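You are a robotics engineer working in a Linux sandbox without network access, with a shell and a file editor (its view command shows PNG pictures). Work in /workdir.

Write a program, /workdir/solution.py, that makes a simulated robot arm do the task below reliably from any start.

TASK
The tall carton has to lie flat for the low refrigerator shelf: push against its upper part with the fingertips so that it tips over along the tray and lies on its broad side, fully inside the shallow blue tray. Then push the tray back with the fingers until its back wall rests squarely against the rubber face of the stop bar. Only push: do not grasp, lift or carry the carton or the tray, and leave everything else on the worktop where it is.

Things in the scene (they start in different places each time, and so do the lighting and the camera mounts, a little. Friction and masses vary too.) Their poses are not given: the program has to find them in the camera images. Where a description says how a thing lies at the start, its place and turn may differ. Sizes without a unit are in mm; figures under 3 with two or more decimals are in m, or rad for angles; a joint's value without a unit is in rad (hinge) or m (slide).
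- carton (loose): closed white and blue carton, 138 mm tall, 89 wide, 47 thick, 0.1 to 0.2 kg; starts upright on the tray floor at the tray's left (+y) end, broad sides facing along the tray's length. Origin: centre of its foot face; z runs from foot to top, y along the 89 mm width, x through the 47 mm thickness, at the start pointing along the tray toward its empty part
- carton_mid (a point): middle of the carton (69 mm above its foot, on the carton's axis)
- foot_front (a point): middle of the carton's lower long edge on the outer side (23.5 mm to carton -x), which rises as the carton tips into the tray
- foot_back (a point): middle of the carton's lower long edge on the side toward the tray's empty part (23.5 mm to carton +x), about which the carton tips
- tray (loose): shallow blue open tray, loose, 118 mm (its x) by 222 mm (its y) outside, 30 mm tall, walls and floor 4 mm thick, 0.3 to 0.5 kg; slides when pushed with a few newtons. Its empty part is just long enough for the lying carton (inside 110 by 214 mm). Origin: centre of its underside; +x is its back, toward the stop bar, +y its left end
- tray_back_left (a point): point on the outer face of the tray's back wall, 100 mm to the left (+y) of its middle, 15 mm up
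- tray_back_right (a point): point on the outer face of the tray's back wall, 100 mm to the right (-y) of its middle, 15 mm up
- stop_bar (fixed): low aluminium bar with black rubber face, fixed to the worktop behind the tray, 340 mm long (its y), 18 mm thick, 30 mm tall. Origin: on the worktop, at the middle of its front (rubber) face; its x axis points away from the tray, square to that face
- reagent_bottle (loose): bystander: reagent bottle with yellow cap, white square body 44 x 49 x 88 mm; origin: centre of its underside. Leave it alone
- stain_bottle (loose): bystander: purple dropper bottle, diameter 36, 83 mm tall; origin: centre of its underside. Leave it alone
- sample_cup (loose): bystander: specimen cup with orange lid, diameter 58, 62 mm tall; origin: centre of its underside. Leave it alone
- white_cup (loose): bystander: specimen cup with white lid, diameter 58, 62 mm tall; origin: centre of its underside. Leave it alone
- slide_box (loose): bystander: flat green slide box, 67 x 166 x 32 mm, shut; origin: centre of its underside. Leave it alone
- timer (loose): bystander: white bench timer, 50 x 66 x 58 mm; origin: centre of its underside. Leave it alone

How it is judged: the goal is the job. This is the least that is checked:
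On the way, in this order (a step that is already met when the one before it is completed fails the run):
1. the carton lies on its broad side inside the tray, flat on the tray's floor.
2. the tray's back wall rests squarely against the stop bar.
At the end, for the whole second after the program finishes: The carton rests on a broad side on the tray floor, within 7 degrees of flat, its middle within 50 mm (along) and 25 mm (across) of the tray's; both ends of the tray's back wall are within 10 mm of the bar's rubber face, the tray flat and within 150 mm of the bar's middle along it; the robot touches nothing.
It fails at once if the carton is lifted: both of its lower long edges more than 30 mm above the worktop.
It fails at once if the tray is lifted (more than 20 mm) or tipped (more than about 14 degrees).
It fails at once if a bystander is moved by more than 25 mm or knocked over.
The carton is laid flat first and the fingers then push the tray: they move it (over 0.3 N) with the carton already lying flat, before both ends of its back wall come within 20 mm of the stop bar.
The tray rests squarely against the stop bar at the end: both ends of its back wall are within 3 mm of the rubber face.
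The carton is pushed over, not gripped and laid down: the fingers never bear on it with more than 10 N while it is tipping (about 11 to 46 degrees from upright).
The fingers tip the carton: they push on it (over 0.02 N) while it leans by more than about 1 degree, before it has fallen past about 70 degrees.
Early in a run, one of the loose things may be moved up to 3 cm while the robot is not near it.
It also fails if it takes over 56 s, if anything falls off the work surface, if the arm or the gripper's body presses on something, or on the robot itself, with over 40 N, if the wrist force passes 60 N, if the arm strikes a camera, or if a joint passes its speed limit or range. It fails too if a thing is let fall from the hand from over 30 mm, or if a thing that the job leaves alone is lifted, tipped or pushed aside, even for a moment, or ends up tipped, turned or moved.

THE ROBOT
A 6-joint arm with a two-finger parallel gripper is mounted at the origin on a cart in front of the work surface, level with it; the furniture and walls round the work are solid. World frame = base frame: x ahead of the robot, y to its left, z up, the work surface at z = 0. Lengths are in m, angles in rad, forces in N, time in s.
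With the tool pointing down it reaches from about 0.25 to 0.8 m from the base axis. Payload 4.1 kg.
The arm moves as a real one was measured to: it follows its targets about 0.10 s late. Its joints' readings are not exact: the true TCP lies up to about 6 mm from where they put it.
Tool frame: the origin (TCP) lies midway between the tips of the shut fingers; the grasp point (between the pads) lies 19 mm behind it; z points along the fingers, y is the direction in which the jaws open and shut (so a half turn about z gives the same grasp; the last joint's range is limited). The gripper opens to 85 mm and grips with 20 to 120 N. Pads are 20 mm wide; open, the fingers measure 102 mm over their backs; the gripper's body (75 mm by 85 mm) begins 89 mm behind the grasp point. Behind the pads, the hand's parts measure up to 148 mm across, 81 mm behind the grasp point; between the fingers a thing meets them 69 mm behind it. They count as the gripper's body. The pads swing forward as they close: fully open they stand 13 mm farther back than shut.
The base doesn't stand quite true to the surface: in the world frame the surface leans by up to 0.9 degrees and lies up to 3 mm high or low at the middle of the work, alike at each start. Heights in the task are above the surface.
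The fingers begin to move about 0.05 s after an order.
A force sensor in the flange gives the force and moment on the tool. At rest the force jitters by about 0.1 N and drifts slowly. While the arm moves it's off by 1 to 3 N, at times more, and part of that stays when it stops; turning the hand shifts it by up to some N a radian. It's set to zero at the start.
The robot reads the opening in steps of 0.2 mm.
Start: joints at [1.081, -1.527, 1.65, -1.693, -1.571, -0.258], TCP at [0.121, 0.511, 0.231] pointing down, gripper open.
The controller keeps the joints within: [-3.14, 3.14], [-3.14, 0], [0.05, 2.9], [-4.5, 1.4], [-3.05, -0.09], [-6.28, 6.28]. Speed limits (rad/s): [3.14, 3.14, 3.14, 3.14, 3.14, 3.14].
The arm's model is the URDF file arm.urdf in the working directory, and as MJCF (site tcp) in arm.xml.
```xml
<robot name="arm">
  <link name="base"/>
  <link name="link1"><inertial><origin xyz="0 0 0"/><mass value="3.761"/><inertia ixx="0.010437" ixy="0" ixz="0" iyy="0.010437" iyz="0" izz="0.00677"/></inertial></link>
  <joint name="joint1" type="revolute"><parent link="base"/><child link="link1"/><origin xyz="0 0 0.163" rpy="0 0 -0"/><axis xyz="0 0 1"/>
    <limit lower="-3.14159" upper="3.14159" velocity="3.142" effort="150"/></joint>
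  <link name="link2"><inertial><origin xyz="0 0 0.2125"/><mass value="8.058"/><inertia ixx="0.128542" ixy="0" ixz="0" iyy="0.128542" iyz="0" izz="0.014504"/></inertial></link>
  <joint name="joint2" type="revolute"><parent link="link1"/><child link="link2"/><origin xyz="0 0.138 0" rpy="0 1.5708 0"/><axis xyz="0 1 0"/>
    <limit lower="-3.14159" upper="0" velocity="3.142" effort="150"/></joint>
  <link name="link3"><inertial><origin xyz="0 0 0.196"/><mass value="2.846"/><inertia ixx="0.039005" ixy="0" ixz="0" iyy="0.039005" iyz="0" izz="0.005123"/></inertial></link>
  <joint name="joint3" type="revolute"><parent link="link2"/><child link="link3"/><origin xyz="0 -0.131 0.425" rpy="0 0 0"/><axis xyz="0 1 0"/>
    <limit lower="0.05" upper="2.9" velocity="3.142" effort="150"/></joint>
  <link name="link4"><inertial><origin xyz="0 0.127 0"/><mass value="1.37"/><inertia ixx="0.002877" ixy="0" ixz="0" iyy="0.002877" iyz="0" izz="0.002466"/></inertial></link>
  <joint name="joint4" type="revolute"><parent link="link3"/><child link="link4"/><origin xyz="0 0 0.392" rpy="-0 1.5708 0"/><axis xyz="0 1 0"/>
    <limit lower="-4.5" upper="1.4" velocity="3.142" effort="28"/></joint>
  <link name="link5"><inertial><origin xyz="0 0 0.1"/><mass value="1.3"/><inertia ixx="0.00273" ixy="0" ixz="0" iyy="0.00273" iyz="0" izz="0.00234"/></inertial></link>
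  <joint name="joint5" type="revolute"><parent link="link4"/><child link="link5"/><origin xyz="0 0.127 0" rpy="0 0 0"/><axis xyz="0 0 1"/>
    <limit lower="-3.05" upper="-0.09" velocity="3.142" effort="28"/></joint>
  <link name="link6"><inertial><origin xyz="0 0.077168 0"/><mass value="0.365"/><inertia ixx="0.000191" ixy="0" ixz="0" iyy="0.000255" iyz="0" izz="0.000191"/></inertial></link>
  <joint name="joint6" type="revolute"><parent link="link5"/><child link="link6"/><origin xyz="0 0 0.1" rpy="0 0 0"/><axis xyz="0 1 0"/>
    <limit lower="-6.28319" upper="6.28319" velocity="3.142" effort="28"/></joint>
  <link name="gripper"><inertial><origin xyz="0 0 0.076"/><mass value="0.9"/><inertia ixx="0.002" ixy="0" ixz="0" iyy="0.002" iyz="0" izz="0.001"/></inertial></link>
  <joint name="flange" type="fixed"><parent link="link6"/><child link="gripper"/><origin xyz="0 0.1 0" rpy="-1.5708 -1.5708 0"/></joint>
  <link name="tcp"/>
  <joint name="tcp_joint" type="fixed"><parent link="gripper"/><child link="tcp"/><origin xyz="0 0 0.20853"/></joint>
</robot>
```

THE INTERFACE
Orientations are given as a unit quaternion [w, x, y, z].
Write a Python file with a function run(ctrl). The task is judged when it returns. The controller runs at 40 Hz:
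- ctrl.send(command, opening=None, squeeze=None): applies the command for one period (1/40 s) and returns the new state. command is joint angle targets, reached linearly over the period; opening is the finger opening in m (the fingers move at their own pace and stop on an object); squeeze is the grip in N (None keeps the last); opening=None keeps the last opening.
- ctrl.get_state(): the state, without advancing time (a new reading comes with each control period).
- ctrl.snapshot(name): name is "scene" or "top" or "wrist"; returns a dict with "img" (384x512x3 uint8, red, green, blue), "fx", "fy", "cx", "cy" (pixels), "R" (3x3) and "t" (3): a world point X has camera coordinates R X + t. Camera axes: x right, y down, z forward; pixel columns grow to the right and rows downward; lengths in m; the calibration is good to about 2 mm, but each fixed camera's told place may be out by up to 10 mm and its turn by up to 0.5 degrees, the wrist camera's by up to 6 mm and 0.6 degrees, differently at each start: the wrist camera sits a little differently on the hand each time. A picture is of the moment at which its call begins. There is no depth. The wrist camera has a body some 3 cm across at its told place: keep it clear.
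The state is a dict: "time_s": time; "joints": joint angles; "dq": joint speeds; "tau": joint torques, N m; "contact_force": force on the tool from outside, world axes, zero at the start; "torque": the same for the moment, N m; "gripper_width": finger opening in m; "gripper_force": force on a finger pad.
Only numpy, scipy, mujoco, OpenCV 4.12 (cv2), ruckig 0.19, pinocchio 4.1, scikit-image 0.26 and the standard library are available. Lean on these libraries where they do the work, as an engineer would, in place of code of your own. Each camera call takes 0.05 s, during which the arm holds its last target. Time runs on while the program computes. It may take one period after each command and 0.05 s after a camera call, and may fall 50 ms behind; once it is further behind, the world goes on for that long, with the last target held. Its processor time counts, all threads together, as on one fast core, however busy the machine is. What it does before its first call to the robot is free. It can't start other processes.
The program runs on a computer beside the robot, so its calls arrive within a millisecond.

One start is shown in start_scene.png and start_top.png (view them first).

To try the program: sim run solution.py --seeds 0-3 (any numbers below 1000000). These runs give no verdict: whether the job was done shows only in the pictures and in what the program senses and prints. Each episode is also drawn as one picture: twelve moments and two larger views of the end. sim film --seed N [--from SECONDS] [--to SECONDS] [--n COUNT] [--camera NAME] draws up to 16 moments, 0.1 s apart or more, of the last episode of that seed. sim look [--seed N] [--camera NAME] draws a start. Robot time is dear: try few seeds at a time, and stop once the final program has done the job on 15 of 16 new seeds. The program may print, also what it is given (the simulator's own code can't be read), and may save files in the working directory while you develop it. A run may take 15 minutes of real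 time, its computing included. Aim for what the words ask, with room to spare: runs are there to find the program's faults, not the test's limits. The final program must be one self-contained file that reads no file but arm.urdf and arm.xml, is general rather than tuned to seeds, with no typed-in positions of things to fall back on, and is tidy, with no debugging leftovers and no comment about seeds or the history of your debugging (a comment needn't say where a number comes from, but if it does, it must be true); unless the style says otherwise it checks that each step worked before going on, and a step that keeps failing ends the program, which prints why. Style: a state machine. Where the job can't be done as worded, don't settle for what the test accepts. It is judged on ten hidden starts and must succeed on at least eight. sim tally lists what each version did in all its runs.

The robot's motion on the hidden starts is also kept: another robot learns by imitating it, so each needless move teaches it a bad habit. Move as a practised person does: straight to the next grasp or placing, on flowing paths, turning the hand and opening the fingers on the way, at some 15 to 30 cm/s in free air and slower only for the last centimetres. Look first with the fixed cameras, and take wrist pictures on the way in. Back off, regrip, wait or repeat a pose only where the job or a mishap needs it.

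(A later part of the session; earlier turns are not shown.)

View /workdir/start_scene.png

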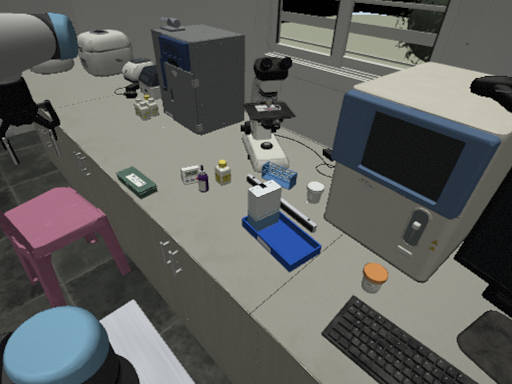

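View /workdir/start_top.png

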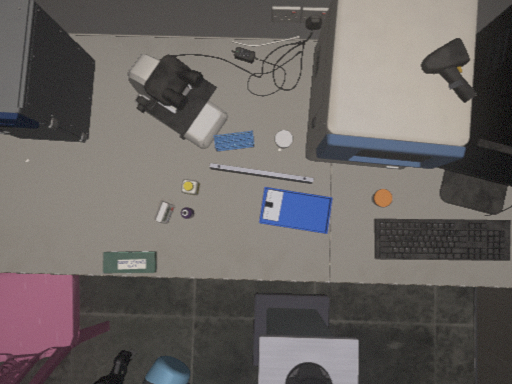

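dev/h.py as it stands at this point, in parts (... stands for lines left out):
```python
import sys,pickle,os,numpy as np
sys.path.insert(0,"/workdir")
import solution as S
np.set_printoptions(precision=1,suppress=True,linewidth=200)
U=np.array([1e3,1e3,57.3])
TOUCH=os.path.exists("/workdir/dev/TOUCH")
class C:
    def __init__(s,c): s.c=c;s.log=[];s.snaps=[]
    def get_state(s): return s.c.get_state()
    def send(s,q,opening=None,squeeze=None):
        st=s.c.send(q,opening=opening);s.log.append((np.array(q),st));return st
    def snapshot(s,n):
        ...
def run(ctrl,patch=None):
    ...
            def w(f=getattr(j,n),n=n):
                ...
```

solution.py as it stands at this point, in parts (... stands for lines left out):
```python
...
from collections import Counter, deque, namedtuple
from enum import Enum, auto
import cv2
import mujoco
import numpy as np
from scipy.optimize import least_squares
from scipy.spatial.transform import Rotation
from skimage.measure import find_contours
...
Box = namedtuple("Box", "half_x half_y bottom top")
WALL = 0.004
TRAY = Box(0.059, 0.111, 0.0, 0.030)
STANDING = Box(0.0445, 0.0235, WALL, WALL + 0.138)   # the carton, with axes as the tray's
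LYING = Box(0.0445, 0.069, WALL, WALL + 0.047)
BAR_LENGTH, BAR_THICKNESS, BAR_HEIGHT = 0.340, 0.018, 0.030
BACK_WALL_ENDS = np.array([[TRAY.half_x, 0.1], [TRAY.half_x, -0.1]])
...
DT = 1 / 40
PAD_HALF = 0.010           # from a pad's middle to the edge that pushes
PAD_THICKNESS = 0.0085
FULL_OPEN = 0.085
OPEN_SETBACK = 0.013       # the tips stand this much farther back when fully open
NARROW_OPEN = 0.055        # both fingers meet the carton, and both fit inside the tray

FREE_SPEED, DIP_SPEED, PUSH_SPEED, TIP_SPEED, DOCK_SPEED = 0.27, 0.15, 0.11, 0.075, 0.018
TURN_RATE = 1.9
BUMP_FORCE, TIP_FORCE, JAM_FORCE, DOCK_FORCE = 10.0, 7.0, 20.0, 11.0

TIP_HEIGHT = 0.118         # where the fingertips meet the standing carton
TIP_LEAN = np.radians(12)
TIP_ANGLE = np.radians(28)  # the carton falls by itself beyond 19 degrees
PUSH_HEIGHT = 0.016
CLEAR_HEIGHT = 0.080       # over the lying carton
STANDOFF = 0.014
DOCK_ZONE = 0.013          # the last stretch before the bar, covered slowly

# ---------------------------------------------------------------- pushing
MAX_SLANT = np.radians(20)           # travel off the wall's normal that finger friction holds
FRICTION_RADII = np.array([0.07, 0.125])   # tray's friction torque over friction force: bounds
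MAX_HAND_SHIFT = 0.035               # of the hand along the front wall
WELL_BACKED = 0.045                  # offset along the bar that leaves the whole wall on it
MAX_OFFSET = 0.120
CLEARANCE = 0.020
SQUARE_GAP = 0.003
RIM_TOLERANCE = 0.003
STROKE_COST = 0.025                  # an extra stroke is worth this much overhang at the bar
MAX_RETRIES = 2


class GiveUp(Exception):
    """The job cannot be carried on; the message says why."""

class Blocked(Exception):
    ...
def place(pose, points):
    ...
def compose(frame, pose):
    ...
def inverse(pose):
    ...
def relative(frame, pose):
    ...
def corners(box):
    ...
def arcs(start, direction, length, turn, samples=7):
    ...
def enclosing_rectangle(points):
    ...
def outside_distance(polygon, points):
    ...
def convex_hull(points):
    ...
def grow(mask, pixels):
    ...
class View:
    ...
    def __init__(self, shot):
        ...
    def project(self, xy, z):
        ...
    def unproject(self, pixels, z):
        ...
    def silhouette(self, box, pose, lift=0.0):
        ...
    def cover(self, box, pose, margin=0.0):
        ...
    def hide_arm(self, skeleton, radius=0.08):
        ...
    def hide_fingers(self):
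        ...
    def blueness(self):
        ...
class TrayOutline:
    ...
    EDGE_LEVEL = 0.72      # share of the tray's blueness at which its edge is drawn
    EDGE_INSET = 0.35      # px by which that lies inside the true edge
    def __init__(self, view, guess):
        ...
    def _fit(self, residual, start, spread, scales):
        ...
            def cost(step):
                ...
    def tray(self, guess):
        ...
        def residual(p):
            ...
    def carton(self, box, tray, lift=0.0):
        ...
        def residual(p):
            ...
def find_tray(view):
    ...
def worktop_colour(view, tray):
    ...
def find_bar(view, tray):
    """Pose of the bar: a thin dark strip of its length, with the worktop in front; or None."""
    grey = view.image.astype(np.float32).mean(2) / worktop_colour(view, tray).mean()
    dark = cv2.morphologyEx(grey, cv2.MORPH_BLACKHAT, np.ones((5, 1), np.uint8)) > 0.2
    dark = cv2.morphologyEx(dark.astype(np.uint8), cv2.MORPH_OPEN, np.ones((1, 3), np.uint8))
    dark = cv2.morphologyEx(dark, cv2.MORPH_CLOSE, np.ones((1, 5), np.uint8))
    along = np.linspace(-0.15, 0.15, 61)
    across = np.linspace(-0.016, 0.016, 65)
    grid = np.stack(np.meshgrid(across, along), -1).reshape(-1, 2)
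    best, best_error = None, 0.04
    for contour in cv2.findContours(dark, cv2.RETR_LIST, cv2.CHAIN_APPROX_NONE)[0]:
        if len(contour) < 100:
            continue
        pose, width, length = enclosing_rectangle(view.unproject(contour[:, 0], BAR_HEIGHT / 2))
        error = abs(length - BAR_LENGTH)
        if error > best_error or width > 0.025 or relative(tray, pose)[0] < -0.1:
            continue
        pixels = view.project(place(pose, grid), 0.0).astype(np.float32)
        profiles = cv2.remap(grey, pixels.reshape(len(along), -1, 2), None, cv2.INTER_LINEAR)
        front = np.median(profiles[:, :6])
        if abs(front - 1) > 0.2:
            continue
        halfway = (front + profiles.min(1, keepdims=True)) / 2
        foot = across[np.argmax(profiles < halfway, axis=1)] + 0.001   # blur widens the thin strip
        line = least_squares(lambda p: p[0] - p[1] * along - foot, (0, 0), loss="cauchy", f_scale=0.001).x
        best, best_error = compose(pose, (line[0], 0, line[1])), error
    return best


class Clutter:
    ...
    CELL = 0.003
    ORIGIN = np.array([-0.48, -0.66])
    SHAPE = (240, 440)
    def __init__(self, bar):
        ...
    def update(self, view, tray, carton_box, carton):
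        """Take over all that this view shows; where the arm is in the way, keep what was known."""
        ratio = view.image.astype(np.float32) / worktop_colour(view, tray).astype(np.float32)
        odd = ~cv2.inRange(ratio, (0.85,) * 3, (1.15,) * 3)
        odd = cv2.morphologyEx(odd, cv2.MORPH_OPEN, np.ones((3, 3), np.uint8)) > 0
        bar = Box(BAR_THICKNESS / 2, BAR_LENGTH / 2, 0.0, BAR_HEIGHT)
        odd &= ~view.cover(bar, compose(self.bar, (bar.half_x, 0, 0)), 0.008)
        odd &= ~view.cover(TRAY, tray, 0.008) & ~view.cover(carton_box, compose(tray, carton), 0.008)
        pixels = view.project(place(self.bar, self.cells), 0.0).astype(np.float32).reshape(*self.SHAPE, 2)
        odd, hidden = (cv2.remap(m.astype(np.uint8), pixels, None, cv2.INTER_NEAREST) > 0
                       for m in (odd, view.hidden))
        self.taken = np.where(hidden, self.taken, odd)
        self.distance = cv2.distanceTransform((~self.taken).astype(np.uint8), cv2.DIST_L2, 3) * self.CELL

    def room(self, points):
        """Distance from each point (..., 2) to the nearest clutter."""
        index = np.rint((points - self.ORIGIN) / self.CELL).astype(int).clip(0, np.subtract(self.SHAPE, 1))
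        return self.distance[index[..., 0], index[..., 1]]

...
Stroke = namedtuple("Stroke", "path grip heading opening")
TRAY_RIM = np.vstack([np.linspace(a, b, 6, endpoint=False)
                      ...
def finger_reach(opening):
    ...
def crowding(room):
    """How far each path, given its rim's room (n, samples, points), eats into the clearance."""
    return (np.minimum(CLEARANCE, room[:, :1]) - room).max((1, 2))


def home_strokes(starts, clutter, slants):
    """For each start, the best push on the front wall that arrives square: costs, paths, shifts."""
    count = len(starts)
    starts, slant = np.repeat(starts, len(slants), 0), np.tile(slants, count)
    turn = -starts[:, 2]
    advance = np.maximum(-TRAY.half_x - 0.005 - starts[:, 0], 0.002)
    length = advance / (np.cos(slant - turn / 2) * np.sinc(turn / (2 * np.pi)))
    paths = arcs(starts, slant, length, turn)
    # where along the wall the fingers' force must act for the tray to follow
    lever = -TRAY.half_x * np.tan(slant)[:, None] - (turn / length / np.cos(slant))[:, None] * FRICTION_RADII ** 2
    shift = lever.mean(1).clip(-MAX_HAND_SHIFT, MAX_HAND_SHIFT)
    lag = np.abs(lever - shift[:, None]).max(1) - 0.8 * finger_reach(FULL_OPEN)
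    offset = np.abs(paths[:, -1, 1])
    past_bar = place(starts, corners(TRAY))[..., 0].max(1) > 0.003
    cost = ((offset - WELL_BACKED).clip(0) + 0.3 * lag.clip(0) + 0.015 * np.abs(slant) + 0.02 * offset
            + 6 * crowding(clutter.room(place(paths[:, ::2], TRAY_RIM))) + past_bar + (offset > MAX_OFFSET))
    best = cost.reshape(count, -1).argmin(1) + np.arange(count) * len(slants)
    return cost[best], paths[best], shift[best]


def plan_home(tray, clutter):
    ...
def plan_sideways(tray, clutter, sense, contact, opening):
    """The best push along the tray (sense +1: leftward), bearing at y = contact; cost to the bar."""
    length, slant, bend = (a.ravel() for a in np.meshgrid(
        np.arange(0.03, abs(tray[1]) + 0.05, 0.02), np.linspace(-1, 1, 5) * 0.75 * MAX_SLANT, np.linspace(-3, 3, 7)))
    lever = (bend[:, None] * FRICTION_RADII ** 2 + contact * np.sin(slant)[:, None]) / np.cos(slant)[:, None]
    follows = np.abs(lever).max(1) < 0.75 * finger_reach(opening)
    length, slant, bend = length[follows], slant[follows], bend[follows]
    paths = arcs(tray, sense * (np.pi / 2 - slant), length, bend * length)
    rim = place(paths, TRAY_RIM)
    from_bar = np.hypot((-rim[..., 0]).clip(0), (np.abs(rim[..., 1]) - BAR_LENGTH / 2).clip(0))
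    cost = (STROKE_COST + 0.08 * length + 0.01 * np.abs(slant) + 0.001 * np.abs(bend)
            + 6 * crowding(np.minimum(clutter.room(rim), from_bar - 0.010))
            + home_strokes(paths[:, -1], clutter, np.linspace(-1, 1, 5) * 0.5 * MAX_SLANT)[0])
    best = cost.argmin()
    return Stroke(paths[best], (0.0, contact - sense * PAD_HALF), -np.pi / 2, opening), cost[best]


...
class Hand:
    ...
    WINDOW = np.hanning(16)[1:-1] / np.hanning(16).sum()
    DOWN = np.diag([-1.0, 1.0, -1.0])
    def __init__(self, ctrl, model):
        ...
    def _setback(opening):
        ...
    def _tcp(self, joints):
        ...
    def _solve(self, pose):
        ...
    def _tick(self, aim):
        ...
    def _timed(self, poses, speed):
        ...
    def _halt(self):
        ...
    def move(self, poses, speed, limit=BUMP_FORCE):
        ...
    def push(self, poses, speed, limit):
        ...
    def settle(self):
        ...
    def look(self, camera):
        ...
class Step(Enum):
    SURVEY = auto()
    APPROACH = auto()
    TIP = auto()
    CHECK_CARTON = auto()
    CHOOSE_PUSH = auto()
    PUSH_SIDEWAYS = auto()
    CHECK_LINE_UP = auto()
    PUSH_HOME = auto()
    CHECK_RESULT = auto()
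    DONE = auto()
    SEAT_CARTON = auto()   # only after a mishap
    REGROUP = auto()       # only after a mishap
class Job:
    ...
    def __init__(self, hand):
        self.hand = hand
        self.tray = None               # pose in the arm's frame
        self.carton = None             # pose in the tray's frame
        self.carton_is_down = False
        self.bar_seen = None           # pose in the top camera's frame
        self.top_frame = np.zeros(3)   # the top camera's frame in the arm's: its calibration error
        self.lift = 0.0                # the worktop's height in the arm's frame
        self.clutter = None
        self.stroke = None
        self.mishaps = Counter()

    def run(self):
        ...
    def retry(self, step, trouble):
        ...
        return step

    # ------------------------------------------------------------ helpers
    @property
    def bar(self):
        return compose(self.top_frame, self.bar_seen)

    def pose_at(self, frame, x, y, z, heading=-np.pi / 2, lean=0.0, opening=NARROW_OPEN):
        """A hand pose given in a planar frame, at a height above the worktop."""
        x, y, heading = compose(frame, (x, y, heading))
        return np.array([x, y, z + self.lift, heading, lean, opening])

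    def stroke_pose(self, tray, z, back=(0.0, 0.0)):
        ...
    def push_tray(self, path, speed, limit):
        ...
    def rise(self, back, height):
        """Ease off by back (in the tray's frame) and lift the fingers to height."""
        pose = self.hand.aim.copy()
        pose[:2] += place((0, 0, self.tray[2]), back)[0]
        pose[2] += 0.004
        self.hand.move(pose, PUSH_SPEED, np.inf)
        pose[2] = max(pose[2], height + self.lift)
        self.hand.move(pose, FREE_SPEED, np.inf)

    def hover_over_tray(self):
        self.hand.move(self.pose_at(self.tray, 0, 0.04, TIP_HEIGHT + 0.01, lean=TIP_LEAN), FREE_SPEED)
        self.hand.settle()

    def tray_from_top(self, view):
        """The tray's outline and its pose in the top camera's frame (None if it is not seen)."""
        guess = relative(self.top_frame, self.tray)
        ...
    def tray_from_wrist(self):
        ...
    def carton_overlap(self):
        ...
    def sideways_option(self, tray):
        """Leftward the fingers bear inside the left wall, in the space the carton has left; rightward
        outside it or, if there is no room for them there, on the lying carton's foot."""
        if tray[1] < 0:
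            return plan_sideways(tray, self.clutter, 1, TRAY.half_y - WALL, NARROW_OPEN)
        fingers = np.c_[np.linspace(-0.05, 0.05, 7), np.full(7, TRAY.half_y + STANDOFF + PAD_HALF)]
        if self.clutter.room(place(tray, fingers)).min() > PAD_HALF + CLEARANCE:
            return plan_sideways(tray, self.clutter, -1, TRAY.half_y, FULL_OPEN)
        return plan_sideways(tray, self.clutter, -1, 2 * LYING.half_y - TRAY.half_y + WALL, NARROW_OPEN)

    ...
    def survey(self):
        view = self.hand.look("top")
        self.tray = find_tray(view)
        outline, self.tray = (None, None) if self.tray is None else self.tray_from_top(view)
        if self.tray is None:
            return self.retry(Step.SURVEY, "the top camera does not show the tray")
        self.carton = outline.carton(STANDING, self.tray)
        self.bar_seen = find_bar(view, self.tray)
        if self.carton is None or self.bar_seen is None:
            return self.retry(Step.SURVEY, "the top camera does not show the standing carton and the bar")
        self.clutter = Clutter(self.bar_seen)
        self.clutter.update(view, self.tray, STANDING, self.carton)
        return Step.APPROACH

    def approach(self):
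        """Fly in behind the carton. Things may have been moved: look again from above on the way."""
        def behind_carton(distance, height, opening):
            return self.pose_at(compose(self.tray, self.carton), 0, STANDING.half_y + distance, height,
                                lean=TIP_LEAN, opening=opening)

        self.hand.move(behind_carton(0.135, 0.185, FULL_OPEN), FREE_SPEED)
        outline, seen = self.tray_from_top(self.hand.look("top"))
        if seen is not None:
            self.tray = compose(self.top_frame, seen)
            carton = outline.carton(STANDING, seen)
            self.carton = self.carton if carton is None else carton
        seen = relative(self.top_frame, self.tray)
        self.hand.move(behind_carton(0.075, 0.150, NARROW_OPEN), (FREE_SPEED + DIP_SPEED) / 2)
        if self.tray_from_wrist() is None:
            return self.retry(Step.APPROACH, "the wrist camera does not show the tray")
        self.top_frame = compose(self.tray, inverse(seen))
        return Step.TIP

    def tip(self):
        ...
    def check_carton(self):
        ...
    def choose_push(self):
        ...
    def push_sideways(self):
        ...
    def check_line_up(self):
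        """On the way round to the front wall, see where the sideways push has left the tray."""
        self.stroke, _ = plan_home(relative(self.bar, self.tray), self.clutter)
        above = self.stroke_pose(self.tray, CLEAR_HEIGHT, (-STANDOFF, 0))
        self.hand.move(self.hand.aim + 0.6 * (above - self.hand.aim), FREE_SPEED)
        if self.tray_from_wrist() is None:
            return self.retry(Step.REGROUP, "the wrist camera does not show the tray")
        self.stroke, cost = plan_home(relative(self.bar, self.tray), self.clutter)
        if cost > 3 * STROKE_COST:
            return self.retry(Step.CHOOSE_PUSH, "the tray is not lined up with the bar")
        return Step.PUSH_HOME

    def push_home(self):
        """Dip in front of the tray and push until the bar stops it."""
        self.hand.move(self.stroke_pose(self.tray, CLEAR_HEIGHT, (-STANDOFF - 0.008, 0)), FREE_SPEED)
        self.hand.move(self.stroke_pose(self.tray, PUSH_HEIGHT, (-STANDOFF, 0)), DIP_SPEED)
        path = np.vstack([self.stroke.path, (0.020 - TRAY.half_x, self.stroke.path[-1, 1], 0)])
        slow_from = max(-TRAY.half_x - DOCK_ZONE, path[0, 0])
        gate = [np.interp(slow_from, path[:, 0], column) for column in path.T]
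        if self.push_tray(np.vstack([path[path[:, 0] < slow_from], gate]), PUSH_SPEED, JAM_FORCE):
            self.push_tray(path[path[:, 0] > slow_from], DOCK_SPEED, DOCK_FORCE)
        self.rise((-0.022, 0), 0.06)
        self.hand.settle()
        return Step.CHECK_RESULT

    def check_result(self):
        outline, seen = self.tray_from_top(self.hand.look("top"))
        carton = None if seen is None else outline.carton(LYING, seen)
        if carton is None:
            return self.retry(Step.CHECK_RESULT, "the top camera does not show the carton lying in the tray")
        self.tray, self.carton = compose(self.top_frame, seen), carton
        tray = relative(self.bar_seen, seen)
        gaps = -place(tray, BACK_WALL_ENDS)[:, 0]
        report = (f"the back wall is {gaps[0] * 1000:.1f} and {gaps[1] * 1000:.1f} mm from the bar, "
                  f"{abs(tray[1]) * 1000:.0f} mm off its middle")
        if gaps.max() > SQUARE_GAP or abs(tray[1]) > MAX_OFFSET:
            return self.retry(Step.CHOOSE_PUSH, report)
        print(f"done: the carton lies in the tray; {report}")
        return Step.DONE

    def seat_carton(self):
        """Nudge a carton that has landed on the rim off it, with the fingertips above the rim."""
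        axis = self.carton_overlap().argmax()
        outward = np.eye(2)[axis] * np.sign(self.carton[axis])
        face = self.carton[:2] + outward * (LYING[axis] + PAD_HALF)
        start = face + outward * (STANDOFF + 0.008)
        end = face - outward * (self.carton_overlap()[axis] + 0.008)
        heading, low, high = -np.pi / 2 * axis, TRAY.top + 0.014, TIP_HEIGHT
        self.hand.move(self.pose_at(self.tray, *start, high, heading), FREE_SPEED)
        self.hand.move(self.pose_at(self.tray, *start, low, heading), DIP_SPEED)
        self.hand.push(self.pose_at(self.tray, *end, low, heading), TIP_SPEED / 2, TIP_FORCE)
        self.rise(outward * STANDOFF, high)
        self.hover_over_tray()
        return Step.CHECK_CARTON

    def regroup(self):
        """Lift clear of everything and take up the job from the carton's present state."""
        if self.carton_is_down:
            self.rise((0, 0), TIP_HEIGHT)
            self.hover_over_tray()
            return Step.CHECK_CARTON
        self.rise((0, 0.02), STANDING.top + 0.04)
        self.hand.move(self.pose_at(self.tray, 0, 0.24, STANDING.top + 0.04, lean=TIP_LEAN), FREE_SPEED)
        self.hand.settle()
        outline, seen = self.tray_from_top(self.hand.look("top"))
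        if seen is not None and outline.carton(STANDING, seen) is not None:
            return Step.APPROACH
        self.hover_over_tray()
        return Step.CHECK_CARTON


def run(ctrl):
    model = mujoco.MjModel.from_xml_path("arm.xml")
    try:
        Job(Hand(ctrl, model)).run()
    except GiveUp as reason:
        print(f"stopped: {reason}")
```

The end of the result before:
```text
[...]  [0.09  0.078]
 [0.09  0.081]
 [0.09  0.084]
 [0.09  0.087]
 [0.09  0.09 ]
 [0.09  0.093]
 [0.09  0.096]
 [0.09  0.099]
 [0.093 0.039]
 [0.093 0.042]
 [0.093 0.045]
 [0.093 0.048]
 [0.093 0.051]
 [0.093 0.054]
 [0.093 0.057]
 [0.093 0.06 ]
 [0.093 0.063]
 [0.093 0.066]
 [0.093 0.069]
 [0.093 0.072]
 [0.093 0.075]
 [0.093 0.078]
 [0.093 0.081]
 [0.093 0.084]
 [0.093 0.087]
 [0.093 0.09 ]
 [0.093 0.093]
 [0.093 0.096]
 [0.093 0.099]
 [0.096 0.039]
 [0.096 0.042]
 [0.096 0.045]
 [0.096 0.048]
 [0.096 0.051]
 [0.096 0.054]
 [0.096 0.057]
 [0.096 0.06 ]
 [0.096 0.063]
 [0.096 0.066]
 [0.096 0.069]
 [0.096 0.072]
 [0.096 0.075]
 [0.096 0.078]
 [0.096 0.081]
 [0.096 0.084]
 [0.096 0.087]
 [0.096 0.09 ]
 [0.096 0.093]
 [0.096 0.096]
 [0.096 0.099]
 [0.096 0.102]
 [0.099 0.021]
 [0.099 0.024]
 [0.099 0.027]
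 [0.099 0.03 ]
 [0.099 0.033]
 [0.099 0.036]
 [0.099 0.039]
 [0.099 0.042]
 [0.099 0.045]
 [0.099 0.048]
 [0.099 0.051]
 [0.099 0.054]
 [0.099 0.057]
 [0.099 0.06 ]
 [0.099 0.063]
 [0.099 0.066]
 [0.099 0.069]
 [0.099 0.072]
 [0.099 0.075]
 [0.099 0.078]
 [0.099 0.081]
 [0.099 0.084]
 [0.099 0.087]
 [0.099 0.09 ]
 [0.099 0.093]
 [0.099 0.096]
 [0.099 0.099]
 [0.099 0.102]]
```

```bash
cd /workdir; python3 - <<'E'
s=open('solution.py').read()
def R(a,b):
    global s
    assert s.count(a)==1,(a,s.count(a)); s=s.replace(a,b)
R("room[:, :1]) - room).max((1, 2))","room[:, :1]) - room).max((1, 2)).clip(0)")
R('''        self.distance = cv2.distanceTransform((~self.taken).astype(np.uint8), cv2.DIST_L2, 3) * self.CELL

    def room(self, points):
        """Distance from each point (..., 2) to the nearest clutter."""
        index = np.rint((points - self.ORIGIN) / self.CELL).astype(int).clip(0, np.subtract(self.SHAPE, 1))
        return self.distance[index[..., 0], index[..., 1]]
''','''        self.distance = self._distances(self.taken)

    def _distances(self, taken):
        return cv2.distanceTransform((~taken).astype(np.uint8), cv2.DIST_L2, 3) * self.CELL

    def _index(self, points):
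        index = np.rint((points - self.ORIGIN) / self.CELL).astype(int).clip(0, np.subtract(self.SHAPE, 1))
        return index[..., 0], index[..., 1]

    def room(self, points):
        """Distance from each point (..., 2) to the nearest thing or the worktop's edge."""
        return self.distance[self._index(points)]

    def finger_room(self, points):
        """The same without the drop at the worktop's front edge, which the fingers may overhang."""
        _, labels = cv2.connectedComponents(self.taken.astype(np.uint8))
        return self._distances(self.taken & ~np.isin(labels, labels[0]))[self._index(points)]
''')
R("if self.clutter.room(place(tray, fingers)).min() > PAD_HALF + CLEARANCE:","if self.clutter.finger_room(place(tray, fingers)).min() > FINGER_ROOM:")
R("SQUARE_GAP = 0.003\n","FINGER_ROOM = 0.055                  # enough even if a bottle was shifted out of the camera's sight\nSQUARE_GAP = 0.002\n")
R("            self.carton = self.carton if carton is None else carton\n","            self.carton = self.carton if carton is None else carton\n            self.clutter.update(view, seen, STANDING, self.carton)\n")
R('''        outline, seen = self.tray_from_top(self.hand.look("top"))
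        if seen is not None:
''','''        view = self.hand.look("top")
        outline, seen = self.tray_from_top(view)
        if seen is not None:
''')
R("        self.lift = 0.0                # the worktop's height in the arm's frame\n","        self.lift = 0.0                # the worktop's height as the wrist camera sees it\n")
R('''        x, y, heading = compose(frame, (x, y, heading))
        return np.array([x, y, z + self.lift, heading, lean, opening])''','''        x, y, heading = compose(frame, (x, y, heading))
        return np.array([x, y, z + self.worktop, heading, lean, opening])''')
R("height + self.lift)","height + self.worktop)")
R('''    def pose_at(''','''    @property
    def worktop(self):
        """The worktop's height: the wrist camera's mount is about as uncertain as the nominal zero."""
        return self.lift / 2

    def pose_at(''')
R("PUSH_HEIGHT = 0.016","PUSH_HEIGHT = 0.015")
R('''    def hover_over_tray(self):
        self.hand.move(self.pose_at(self.tray, 0, 0.04, TIP_HEIGHT + 0.01, lean=TIP_LEAN), FREE_SPEED)''','''    def hover(self, y, height):
        """Stop over the tray's long axis, with the wrist camera toward its left end."""
        self.hand.move(self.pose_at(self.tray, 0, y, height, lean=TIP_LEAN), FREE_SPEED)''')
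R('''        self.rise(outward * STANDOFF, high)
        self.hover_over_tray()''','''        self.rise(outward * STANDOFF, high)
        self.hover(0.04, high)''')
a=s.index("        if self.carton_is_down:");b=s.index("\n\ndef run(ctrl)")
s=s[:a]+'''        high = STANDING.top + 0.03
        self.rise((0, 0), high)
        if not self.carton_is_down:
            self.hover(0.24, high)
            outline, seen = self.tray_from_top(self.hand.look("top"))
            if seen is not None and outline.carton(STANDING, seen) is not None:
                return Step.APPROACH
        self.hover(0.04, high)
        return Step.CHECK_CARTON
'''+s[b:]
R("0.27, 0.15, 0.11, 0.075","0.27, 0.15, 0.12, 0.075")
R("+ 0.001   # blur","+ 0.0015   # blur")
open('solution.py','w').write(s)
E
cat > dev/h_seat.py <<'E'
import sys;sys.path.insert(0,"/workdir/dev")
import h,numpy as np
S=h.S
def patch(j):
    tip=j.tip;n=[0]
    def bad():
        n[0]+=1
        if n[0]>1: return tip()
        f=S.compose(j.tray,j.carton);H=j.hand
        H.move(j.pose_at(f,0,.06,.12,lean=.35),.15);H.move(j.pose_at(f,0,.058,.038,lean=.35),.1)
        H.push(j.pose_at(f,0,.003,.038,lean=.35),.04,15);H.settle()
        j.rise((0,.05),.12)
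        raise S.Blocked("induced")
    j.tip=bad
def run(ctrl): h.run(ctrl,patch)
E
cat > dev/h_move.py <<'E'
import sys;sys.path.insert(0,"/workdir/dev")
import h,numpy as np
S=h.S
def patch(j):
    sv=j.survey
    def bad():
        r=sv();j.tray=j.tray+[.02,-.025,.12];return r
    j.survey=bad
def run(ctrl): h.run(ctrl,patch)
E
sim run dev/h_seat.py --seeds 3; sim run dev/h_move.py --seeds 27;  sim run dev/h.py --seeds 5
```

```text
seed 3: ran (17.62 s)
  peaks (forces smoothed over 0.04 s; joint_speed as a share of its limit): {'wrist_N': 17.88, 'joint_speed': 0.71}
  printed:
     0.00 survey F0 rel [-106.1  -66.6   -5. ] carton [ 3.7 73.8 -0.1]
     2.33 approach F5 off [ 2.1  9.5 -0.4] lift 1.0 carton [-0.1 74.9 -0.5]
    induced; going to REGROUP
     6.88 regroup F3 
     7.45 approach F2 off [ 2.4  9.5 -0.6] lift 1.1 carton [ 0.8 45.2 -0.2]
     9.22 tip F3 
    the carton rests on the tray's rim; going to SEAT_CARTON
     9.22 check_carton F0 rel [-104.8  -66.1   -4.5] lift 4.5 carton [  0.7 -49.   -0.8] ov [-8.8 11.6]
    12.88 seat_carton F5 
    12.88 check_carton F0 rel [-104.9  -66.1   -4.4] lift 4.4 carton [ -0.8 -32.5  -0.2] ov [-9.4 -5.3]
    12.88 choose_push F0 PUSH_HOME to [-64. -53.   0.] grip [-69. -35.]
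    16.27 push_home F22 plan [-104.9  -66.1   -4.4]->[-64. -53.   0.] grip -35 stop [-60.2 -53.3   0. ]
    done: the carton lies in the tray; the back wall is 0.4 and -1.1 mm from the bar, 56 mm off its middle
    16.27 check_result F0 carton [ -4.9 -34.    0.4]
    tag 206542
seed 3 drawn, picture: /workdir/pics/film_27_3.png
1 run
seed 27: ran (12.17 s)
  peaks (forces smoothed over 0.04 s; joint_speed as a share of its limit): {'wrist_N': 20.18, 'joint_speed': 0.63}
  printed:
     0.00 survey F0 rel [-102.   226.7   -7.5] carton [-2.8 80.7 -0.5]
     2.20 approach F4 off [-17.6  30.4  -6.9] lift -0.2 carton [-3.7 80.3 -0.2]
     3.95 tip F3 
     3.95 check_carton F0 rel [-122.5  249.4  -14.2] lift -0.1 carton [ -5.6 -15.1  -1.3] ov [ -3.4 -21.9]
     3.95 choose_push F0 PUSH_SIDEWAYS to [-186.4   70.8  -25.1] grip [ 0. 41.]
     6.92 push_sideways F9 rel [-186.4   70.8  -25.1]
     7.42 check_line_up F2 
    10.82 push_home F28 plan [-182.8   81.   -24.8]->[-64.   41.5   0. ] grip -29 stop [-65.5  41.9  -0.1]
    done: the carton lies in the tray; the back wall is 0.3 and -0.4 mm from the bar, 41 mm off its middle
    10.82 check_result F0 carton [ -6.9 -39.2   0.5]
    tag 168110
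seed 27 drawn, picture: /workdir/pics/film_28_27.png
1 run
seed 5: ran (9.35 s)
  peaks (forces smoothed over 0.04 s; joint_speed as a share of its limit): {'wrist_N': 17.7, 'joint_speed': 0.69}
  printed:
     0.00 survey F0 rel [-236.3   89.    -0.5] carton [-7.2 79.  -0.7]
     1.75 approach F5 off [3.7 6.3 0.3] lift -0.1 carton [-7.2 79.  -0.8]
     3.50 tip F3 
     3.50 check_carton F0 rel [-234.7   87.8   -0.4] lift 0.5 carton [ -6.1 -13.5   0.2] ov [ -4.2 -24.4]
     3.50 choose_push F0 PUSH_HOME to [-64.   44.6   0. ] grip [-69.   14.3]
     8.00 push_home F24 plan [-234.7   87.8   -0.4]->[-64.   44.6   0. ] grip 14 stop [-60.   44.6  -0. ]
    done: the carton lies in the tray; the back wall is -0.4 and -0.2 mm from the bar, 47 mm off its middle
     8.00 check_result F0 carton [-12.3 -14.3   0.1]
    tag 213983
seed 5 drawn, picture: /workdir/pics/film_29_5.png
1 run
```

```bash
cd /workdir; sim film --seed 27 --from 3.0 --to 11 --n 16 --camera scene; sim film --seed 3 --from 8.5 --to 13 --n 12 --camera scene; ls -t pics | head -3
```

```text
picture: /workdir/pics/part_0_27.png
picture: /workdir/pics/part_1_3.png
part_1_3.png
part_0_27.png
film_29_5.png
```

View /workdir/pics/part_0_27.png

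View /workdir/pics/part_1_3.png

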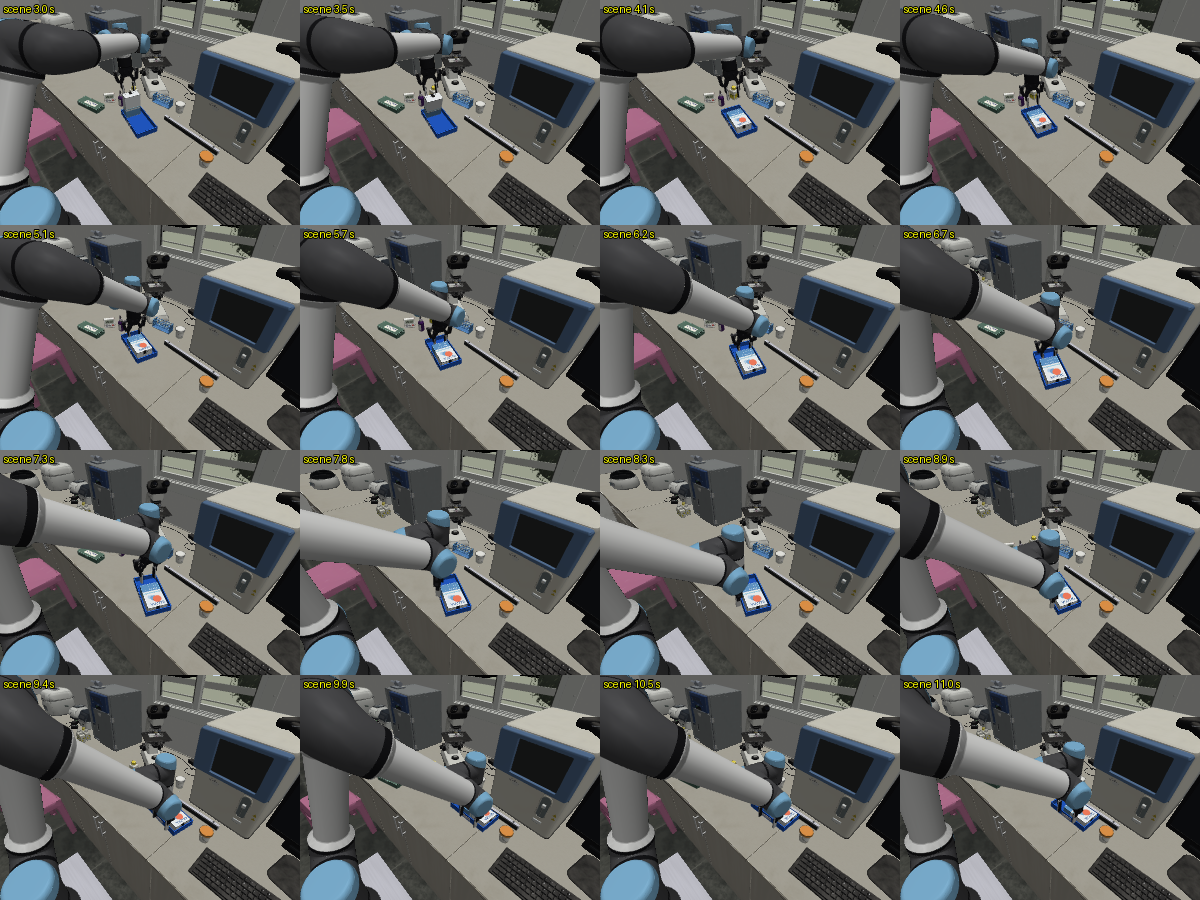

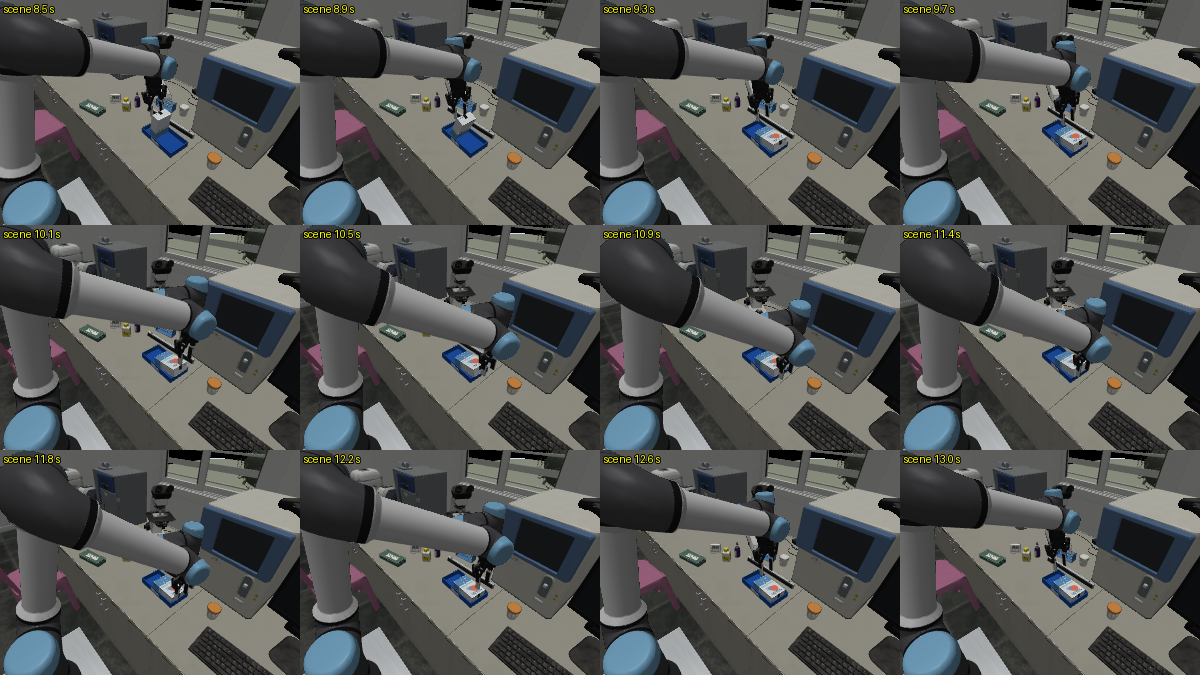

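```bash
cd /workdir; python3 - <<'E'
s=open('solution.py').read()
def R(a,b):
    global s
    assert s.count(a)==1,(a,s.count(a)); s=s.replace(a,b)
R('''    lag = np.abs(lever - shift[:, None]).max(1) - 0.8 * finger_reach(FULL_OPEN)
''','''    # the turn that the fingers cannot give in time is left for the bar to finish
    excess = np.abs(lever - shift[:, None]).max(1) - 0.8 * finger_reach(FULL_OPEN)
    unturned = excess.clip(0) * length / FRICTION_RADII[1] ** 2
''')
R("0.3 * lag.clip(0)","0.12 * unturned")
R('''    cost = (STROKE_COST + 0.08 * length + 0.01 * np.abs(slant) + 0.001 * np.abs(bend)
''','''    retreat = (tray[0] - paths[:, -1, 0]).clip(0)
    cost = (STROKE_COST + 0.06 * (length + retreat) + 0.01 * np.abs(slant) + 0.03 * np.abs(paths[:, -1, 2])
''')
R("np.linspace(-3, 3, 7)))","np.linspace(-3, 3, 9)))")
R("DOCK_ZONE = 0.013","DOCK_ZONE = 0.017")
R("0.075, 0.018","0.075, 0.020")
R('''        path = np.vstack([self.stroke.path, (0.020 - TRAY.half_x, self.stroke.path[-1, 1], 0)])
''','''        path = self.stroke.path
        path = np.vstack([compose(path[0], (-STANDOFF, 0, 0)), path, (0.020 - TRAY.half_x, path[-1, 1], 0)])
''')
R("STROKE_COST = 0.025 ","STROKE_COST = 0.020 ")
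R("cost > 3 * STROKE_COST","cost > MAX_OFFSET - WELL_BACKED")
open('solution.py','w').write(s)
E
mkdir -p data/look; for s in $(seq 32 130); do f=$(sim look --seed $s --camera top | awk '{print $NF}'); mv $f data/look/$s.png; done
cat > dev/t4.py <<'E'
import sys,pickle,glob,time,numpy as np,cv2
sys.path.insert(0,'.');from solution import *
np.set_printoptions(precision=0,suppress=True,linewidth=200)
U=np.array([1e3,1e3,57.3])
s=pickle.load(open("data/s3.pkl","rb"))["top"];s["t"]=-s["R"]@np.array([.525,.21,1.39])
for k in range(32,131):
    s["img"]=cv2.imread(f"data/look/{k}.png")[...,::-1].copy()
    v=View(s);g=find_tray(v)
    if g is None: print(k,"NO TRAY");continue
    o=TrayOutline(v,g);r=o.tray(g)
    if r is None: print(k,"NO FIT");continue
    tr=r[0];c=o.carton(STANDING,tr);b=find_bar(v,tr)
    if c is None or b is None: print(k,"FAIL",c,b);continue
    C=Clutter(b);C.update(v,tr,STANDING,c)
    j=Job(None);j.clutter=C;j.tray=tr;j.bar_seen=b
    try: st=j.choose_push()
    except GiveUp as e: print(k,"GIVEUP",relative(b,tr)*U);continue
    rel=relative(b,tr);p=j.stroke.path;x=""
    room=C.room(place(p,TRAY_RIM))
    if st==Step.PUSH_SIDEWAYS: x=f"SIDE {j.stroke.grip[1]*1e3:.0f} {p[-1]*U}"
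    h,cost=plan_home(p[-1] if x else rel,C);rm=C.room(place(h.path,TRAY_RIM)).min()
    print(k,tr*U,rel*U,"gap %.0f"%(-place(rel,corners(TRAY))[:,0].max()*1e3),c*[1e3,1e3,573],x,"end %.0f cost %.3f room %.0f>%.0f,%.0f"%(h.path[-1,1]*1e3,cost,room[0].min()*1e3,room.min()*1e3,rm*1e3))
E
python3 dev/t4.py
```

```text
32 [487. 260.  -3.] [-95. 123.  -0.] gap 36 [ 6. 79.  2.] SIDE 41 [-96.  33.  -0.] end 33 cost 0.001 room 58>58,106
33 [415.  71. -10.] [-165. -119.   -6.] gap 94 [-5. 78. -0.] SIDE 97 [-161.  -49.   -0.] end -42 cost 0.002 room 49>49,66
34 [460. 149.   4.] [-113.   19.    1.] gap 53 [-1. 79.  3.]  end 19 cost 0.000 room 66>66,66
35 [482. -45.   5.] [-127.  -53.   -0.] gap 67 [ 5. 78. -8.]  end -44 cost 0.003 room 34>34,34
36 [425.  93.   0.] [-147.  -34.    2.] gap 84 [-4. 75.  1.]  end -32 cost 0.001 room 69>69,69
37 [506. 192. -21.] [-112.  179.  -23.] gap 15 [-2. 74.  4.] SIDE 41 [-153.   35.  -10.] end 28 cost 0.001 room 67>67,53
38 [424.   9.  -9.] [-161.   56.  -10.] gap 84 [ 2. 79. -4.]  end 44 cost 0.001 room 60>60,60
39 [558.  75.  -7.] [ -99. -126.   -4.] gap 32 [ 7. 78. -3.] SIDE 97 [-96. -36.  -0.] end -36 cost 0.001 room 90>74,74
40 [439.  91. -24.] [-128.   78.  -16.] gap 41 [ 4. 82. -8.]  end 44 cost 0.006 room 46>46,46
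41 [365. 121.   1.] [-215.   12.   -3.] gap 150 [-4. 77. 10.]  end 8 cost 0.000 room 14>14,14
42 [527. 139.  -6.] [-96. 119.  -7.] gap 24 [ 0. 77. 11.] SIDE 121 [-100.   30.    1.] end 30 cost 0.001 room 106>83,52
43 [520. -34. -16.] [-146. -112.  -21.] gap 51 [-0. 74.  6.] SIDE 97 [-152.   -2.   -2.] end -4 cost 0.000 room 49>49,54
44 [494. 187.  -7.] [-125.   78.  -14.] gap 41 [ 3. 77. -2.]  end 47 cost 0.009 room 103>87,87
45 [473.  68.   4.] [-111.  -99.   -1.] gap 51 [ 2. 76. 10.] SIDE 97 [-110.  -29.   -1.] end -29 cost 0.001 room 106>100,100
46 [503. 147.  20.] [-161.   95.   19.] gap 70 [ 3. 77. -1.] SIDE 121 [-130.  -10.   -0.] end -10 cost 0.000 room 80>80,52
47 [447. -54. -17.] [-153. -133.  -13.] gap 71 [ 1. 78.  5.] SIDE 97 [-154.  -43.   -1.] end -44 cost 0.001 room 37>37,60
48 [441.  36.   7.] [-120.  -30.    4.] gap 54 [ 4. 72. -7.]  end -28 cost 0.001 room 66>66,66
49 [491.  40.  27.] [-133.  -15.   28.] gap 29 [-0. 72.  8.]  end 31 cost 0.007 room 83>69,69
50 [478. 220.   5.] [-153.  150.    0.] gap 94 [ 0. 75. -2.] SIDE 41 [-153.   40.    0.] end 40 cost 0.001 room 67>67,52
51 NO FIT
52 [457. 198.   7.] [-215.   95.   14.] gap 131 [-3. 79.  0.]  end 60 cost 0.022 room 72>54,54
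53 [444. 109.  16.] [-198.  -40.   11.] gap 119 [ 8. 80. -5.]  end -27 cost 0.001 room 40>40,40
54 [505. 204.  -3.] [-107.  110.   -3.] gap 42 [ 9. 79.  4.] SIDE 41 [-109.   40.   -0.] end 40 cost 0.001 room 60>60,90
55 [568. 224.   3.] [-99.  77.   6.] gap 29 [-2. 78.  0.] SIDE 41 [-95.   7.   0.] end 7 cost 0.000 room 47>47,59
56 [483.  70.   2.] [-182. -100.   -2.] gap 118 [ 3. 72.  1.]  end -60 cost 0.021 room 106>37,37
57 [492. 107.  15.] [-134.  -38.   18.] gap 44 [ 2. 75. -1.]  end -27 cost 0.001 room 108>68,68
58 [496. 159.   6.] [-161. -106.   11.] gap 82 [ 1. 76. -7.]  end -60 cost 0.021 room 100>74,74
59 [491. 130.  28.] [-133.   85.   30.] gap 27 [-6. 74.  7.]  end 81 cost 0.079 room 89>69,69
60 [403.   1.   4.] [-216. -109.   -2.] gap 154 [-3. 77. -1.]  end -56 cost 0.017 room 26>26,26
61 [563.  42.  -3.] [-109. -130.   -6.] gap 39 [-3. 77.  3.] SIDE 97 [-106.  -40.    2.] end -40 cost 0.001 room 92>89,63
62 [413. 144.  -3.] [-157.  124.    1.] gap 97 [  6.  76. -12.] SIDE 121 [-156.   34.    1.] end 35 cost 0.001 room 57>52,52
63 [450.  11. -26.] [-135. -187.  -26.] gap 34 [ 1. 79. -4.] SIDE 97 [-141.  -39.    0.] end -39 cost 0.001 room 43>43,77
64 [433. -25. -12.] [-132. -153.   -8.] gap 58 [-2. 76.  3.] SIDE 97 [-125.  -43.    1.] end -43 cost 0.001 room 66>66,81
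65 [467. 199.  11.] [-158.  129.   15.] gap 73 [ -5.  72. -16.] SIDE 41 [-138.    1.    3.] end 3 cost 0.000 room 63>63,71
66 [445.  50.  -6.] [-122.   17.   -7.] gap 50 [ 0. 77.  1.]  end 13 cost 0.000 room 63>63,63
67 [460.  34. -22.] [-177.   82.  -18.] gap 86 [-6. 80. -8.]  end 83 cost 0.043 room 45>20,20
68 [457.  58. -14.] [-158.  -63.  -14.] gap 74 [ 4. 73.  6.]  end -45 cost 0.006 room 86>60,60
69 [430. 229.  -4.] [-199.   46.   -7.] gap 128 [-8. 78.  4.]  end 38 cost 0.001 room 57>57,57
70 [541. 108.  -4.] [-105.  -27.   -9.] gap 30 [ 6. 72. -7.]  end -30 cost 0.001 room 103>49,49
71 [556.  32.   1.] [ -94. -166.    0.] gap 34 [ 3. 73. -3.] SIDE 97 [-95. -36.   0.] end -35 cost 0.001 room 43>43,84
72 [459.  43.  -8.] [-201.  -93.   -2.] gap 138 [-1. 76. -2.]  end -46 cost 0.007 room 67>40,40
73 [385. -31.  -8.] [-261. -234.  -13.] gap 178 [  7.  76. -10.] SIDE 97 [-229.  -26.   -4.] end -32 cost 0.001 room 16>16,32
74 [434. 175.   8.] [-113.  170.    6.] gap 43 [ 9. 80. 10.] SIDE 121 [-106.   40.    0.] end 40 cost 0.001 room 50>50,72
75 [424.  60.   2.] [-91.   4.   0.] gap 32 [ 7. 69.  8.]  end 4 cost 0.000 room 63>63,63
76 [460. 184.  36.] [-219.   24.   34.] gap 108 [-5. 77. -9.]  end 43 cost 0.003 room 18>18,18
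77 [481.  -7. -25.] [-187. -119.  -22.] gap 90 [-1. 77.  2.] SIDE 97 [-196.   10.    0.] end 10 cost 0.000 room 54>54,52
78 [486.  32. -19.] [-149.  -93.  -23.] gap 52 [ 3. 77. -7.] SIDE 97 [-153.   16.   -4.] end 14 cost 0.000 room 99>99,68
79 [523.  54.  -7.] [ -98. -159.    2.] gap 36 [-1. 78.  2.] SIDE 97 [-102.  -29.    2.] end -29 cost 0.001 room 95>95,67
80 [497. 187.  31.] [-138.   -5.   30.] gap 32 [ 7. 73. -5.]  end 43 cost 0.008 room 64>32,32
81 [518.  91.  -2.] [-148. -100.   -3.] gap 83 [-1. 73.  6.]  end -72 cost 0.033 room 69>29,29
82 [505. 259. -11.] [-146.  144.  -16.] gap 58 [ 6. 76. -2.] SIDE 41 [-168.   37.   -7.] end 30 cost 0.001 room 33>33,47
83 [541.  71.  -9.] [-135.  -42.   -6.] gap 64 [-2. 77.  3.]  end -43 cost 0.001 room 129>53,53
84 [531. 203.   8.] [-103.   60.    5.] gap 35 [ 0. 81. -3.]  end 47 cost 0.009 room 64>64,64
85 [492. 165.  -3.] [-156.  119.   -2.] gap 94 [-3. 76. -0.] SIDE 121 [-159.   29.   -2.] end 28 cost 0.001 room 110>98,60
86 [533.  94. -15.] [-113.  -95.  -11.] gap 34 [-0. 75. -8.] SIDE 97 [-115.  -25.   -2.] end -26 cost 0.001 room 100>83,83
87 [476. 153.  23.] [-144.  -13.   25.] gap 44 [  3.  73. -16.]  end 17 cost 0.002 room 54>54,54
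88 [502. 126. -10.] [-125.  -84.  -11.] gap 46 [ 0. 74.  4.] SIDE 97 [-126.  -14.   -2.] end -15 cost 0.000 room 126>89,89
89 [398. 137.  -3.] [-156.   41.    5.] gap 88 [-4. 72. 13.]  end 45 cost 0.001 room 29>29,29
90 [423.  76.   7.] [-159.   45.   10.] gap 82 [-2. 73. 12.]  end 43 cost 0.002 room 34>34,34
91 [569.  58.   1.] [-105. -120.    6.] gap 35 [-0. 74. 11.] SIDE 97 [-108.  -30.   -2.] end -31 cost 0.001 room 60>60,52
92 [439.  32. -17.] [-204. -119.  -16.] gap 117 [ 3. 73. -1.] SIDE 97 [-202.   -9.   -2.] end -11 cost 0.000 room 23>23,53
93 [500. -58. -21.] [-130. -198.  -20.] gap 37 [ 6. 75. -2.] SIDE 97 [-123.  -49.   -0.] end -45 cost 0.002 room 28>28,57
94 [441.   4.  13.] [-152. -234.   21.] gap 57 [-5. 77. 13.] SIDE 97 [-157.  -45.   -3.] end -45 cost 0.001 room 32>32,54
95 [517. 213.  24.] [-155.   41.   28.] gap 52 [ 4. 78.  3.]  end 47 cost 0.020 room 64>26,26
96 [429. 128.  21.] [-230.  -70.   23.] gap 132 [ 7. 73. -9.]  end -36 cost 0.001 room 14>14,14
97 [413. 271.   6.] [-168.   74.    1.] gap 108 [ -2.  80. -10.]  end 45 cost 0.005 room 47>47,47
98 [471. 123. -22.] [-141.  119.  -20.] gap 47 [ -0.  75. -16.] SIDE 121 [-175.   15.   -1.] end 13 cost 0.000 room 69>60,32
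99 [471. 131.   3.] [-119.  104.   -2.] gap 56 [ 2. 74. -9.] SIDE 121 [-119.   34.    1.] end 35 cost 0.001 room 92>92,89
100 [534. 106.  -7.] [-121.   65.    1.] gap 61 [ 6. 72. -7.]  end 45 cost 0.006 room 106>57,57
101 [515.  88. -13.] [-128.  -19.  -12.] gap 47 [10. 71.  5.]  end -26 cost 0.001 room 123>43,43
102 [424.  12.  -8.] [-236. -182.   -7.] gap 165 [ 6. 75. -0.] SIDE 97 [-228.  -32.   -0.] end -32 cost 0.001 room 20>20,47
103 [504.  30. -12.] [-134.  -85.  -16.] gap 46 [ 6. 75.  1.] SIDE 97 [-144.    4.   -1.] end 3 cost 0.000 room 66>66,50
104 [479.  82. -11.] [-183.  -92.   -6.] gap 114 [ 4. 81.  1.]  end -55 cost 0.016 room 83>63,63
105 [454. -33. -15.] [-212. -130.  -16.] gap 124 [ 3. 74.  3.] SIDE 97 [-210.   -1.    0.] end -0 cost 0.000 room 40>40,57
106 [533. 154. -20.] [-125.  -58.  -18.] gap 34 [  1.  74. -15.]  end -46 cost 0.023 room 97>45,45
107 [472.  27.   7.] [-122.  -98.    4.] gap 55 [-4. 78.  3.] SIDE 97 [-125.  -28.    1.] end -27 cost 0.001 room 92>89,90
108 [497. -54.  14.] [-142.  -58.   18.] gap 52 [ 0. 77.  8.]  end -45 cost 0.001 room 40>34,34
109 [452. 150.   2.] [-103.  142.    6.] gap 32 [ 4. 80. -1.] SIDE 121 [-95.  33.   2.] end 33 cost 0.001 room 93>93,103
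110 [490.  70.  -6.] [-96. -79.  -4.] gap 30 [-1. 75. -9.] SIDE 97 [-95. -29.   1.] end -29 cost 0.001 room 122>122,100
111 [497.  46.   6.] [-110.  -90.    3.] gap 46 [-1. 76.  5.] SIDE 97 [-112.  -40.    1.] end -40 cost 0.001 room 119>119,97
112 [528.  24.  -6.] [ -89. -140.   -0.] gap 30 [ 1. 78.  1.] SIDE 97 [-89. -30.  -0.] end -30 cost 0.001 room 68>68,61
113 [537. 154.  -1.] [-88.  72.   0.] gap 29 [-6. 74.  3.] SIDE 121 [-92.  42.   0.] end 42 cost 0.001 room 98>95,73
114 [465.  23. -11.] [-175.  -20.  -12.] gap 93 [ 6. 73. -7.]  end -32 cost 0.001 room 77>49,49
115 [438.  -8.  -5.] [-106.   -4.   -9.] gap 30 [-3. 77.  0.]  end -7 cost 0.000 room 71>61,61
116 [500.  78. -15.] [-140. -131.  -19.] gap 48 [ 0. 75. -9.] SIDE 97 [-150.  -22.   -0.] end -22 cost 0.000 room 83>83,74
117 [475.  67.   6.] [-119.  -86.   10.] gap 43 [-5. 77.  0.]  end -60 cost 0.022 room 83>83,83
118 [505. 168.  15.] [-145.   39.   21.] gap 50 [ 2. 77.  8.]  end 46 cost 0.006 room 106>65,65
119 [499. -30. -23.] [-130. -141.  -19.] gap 38 [ 4. 79.  4.] SIDE 97 [-125.    8.    0.] end 8 cost 0.000 room 27>27,72
120 [510. 142.  -6.] [-149.   34.   -8.] gap 75 [ 6. 74. -2.]  end 28 cost 0.001 room 112>54,54
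121 [544.  56.   2.] [ -90. -111.    1.] gap 29 [ 0. 71.  3.] SIDE 97 [-91. -41.   1.] end -40 cost 0.001 room 36>36,61
122 [495.  32.  -9.] [-173. -106.   -6.] gap 103 [ 8. 77.  2.] SIDE 97 [-170.  -36.   -0.] end -36 cost 0.001 room 93>93,54
123 [461. 165.  -8.] [-100.   81.   -2.] gap 37 [ 5. 78. -6.] SIDE 121 [-100.   31.    1.] end 31 cost 0.001 room 63>60,63
124 [392. 172.  -1.] [-162.   79.   -4.] gap 95 [ -2.  77. -11.]  end 43 cost 0.006 room 43>43,43
125 [468.  78. -10.] [-181. -120.   -4.] gap 115 [-3. 75.  5.] SIDE 97 [-178.  -31.    0.] end -30 cost 0.001 room 71>69,84
126 [505.  39.  13.] [-110. -175.    6.] gap 40 [-0. 72. -9.] SIDE 97 [-118.  -46.    1.] end -45 cost 0.001 room 100>86,89
127 [513.  43.   9.] [-113.  -40.    4.] gap 46 [-3. 74. -6.]  end -38 cost 0.001 room 87>79,79
128 [532. 177.  21.] [-130.  -20.   21.] gap 34 [ 1. 75. -6.]  end 7 cost 0.003 room 109>86,86
129 [499. 156. -15.] [-128.   17.  -18.] gap 38 [ 9. 74. 12.]  end 5 cost 0.001 room 117>68,68
130 [414. 119.  -6.] [-194.   66.   -5.] gap 125 [ 3. 70.  8.]  end 42 cost 0.003 room 17>17,17
```

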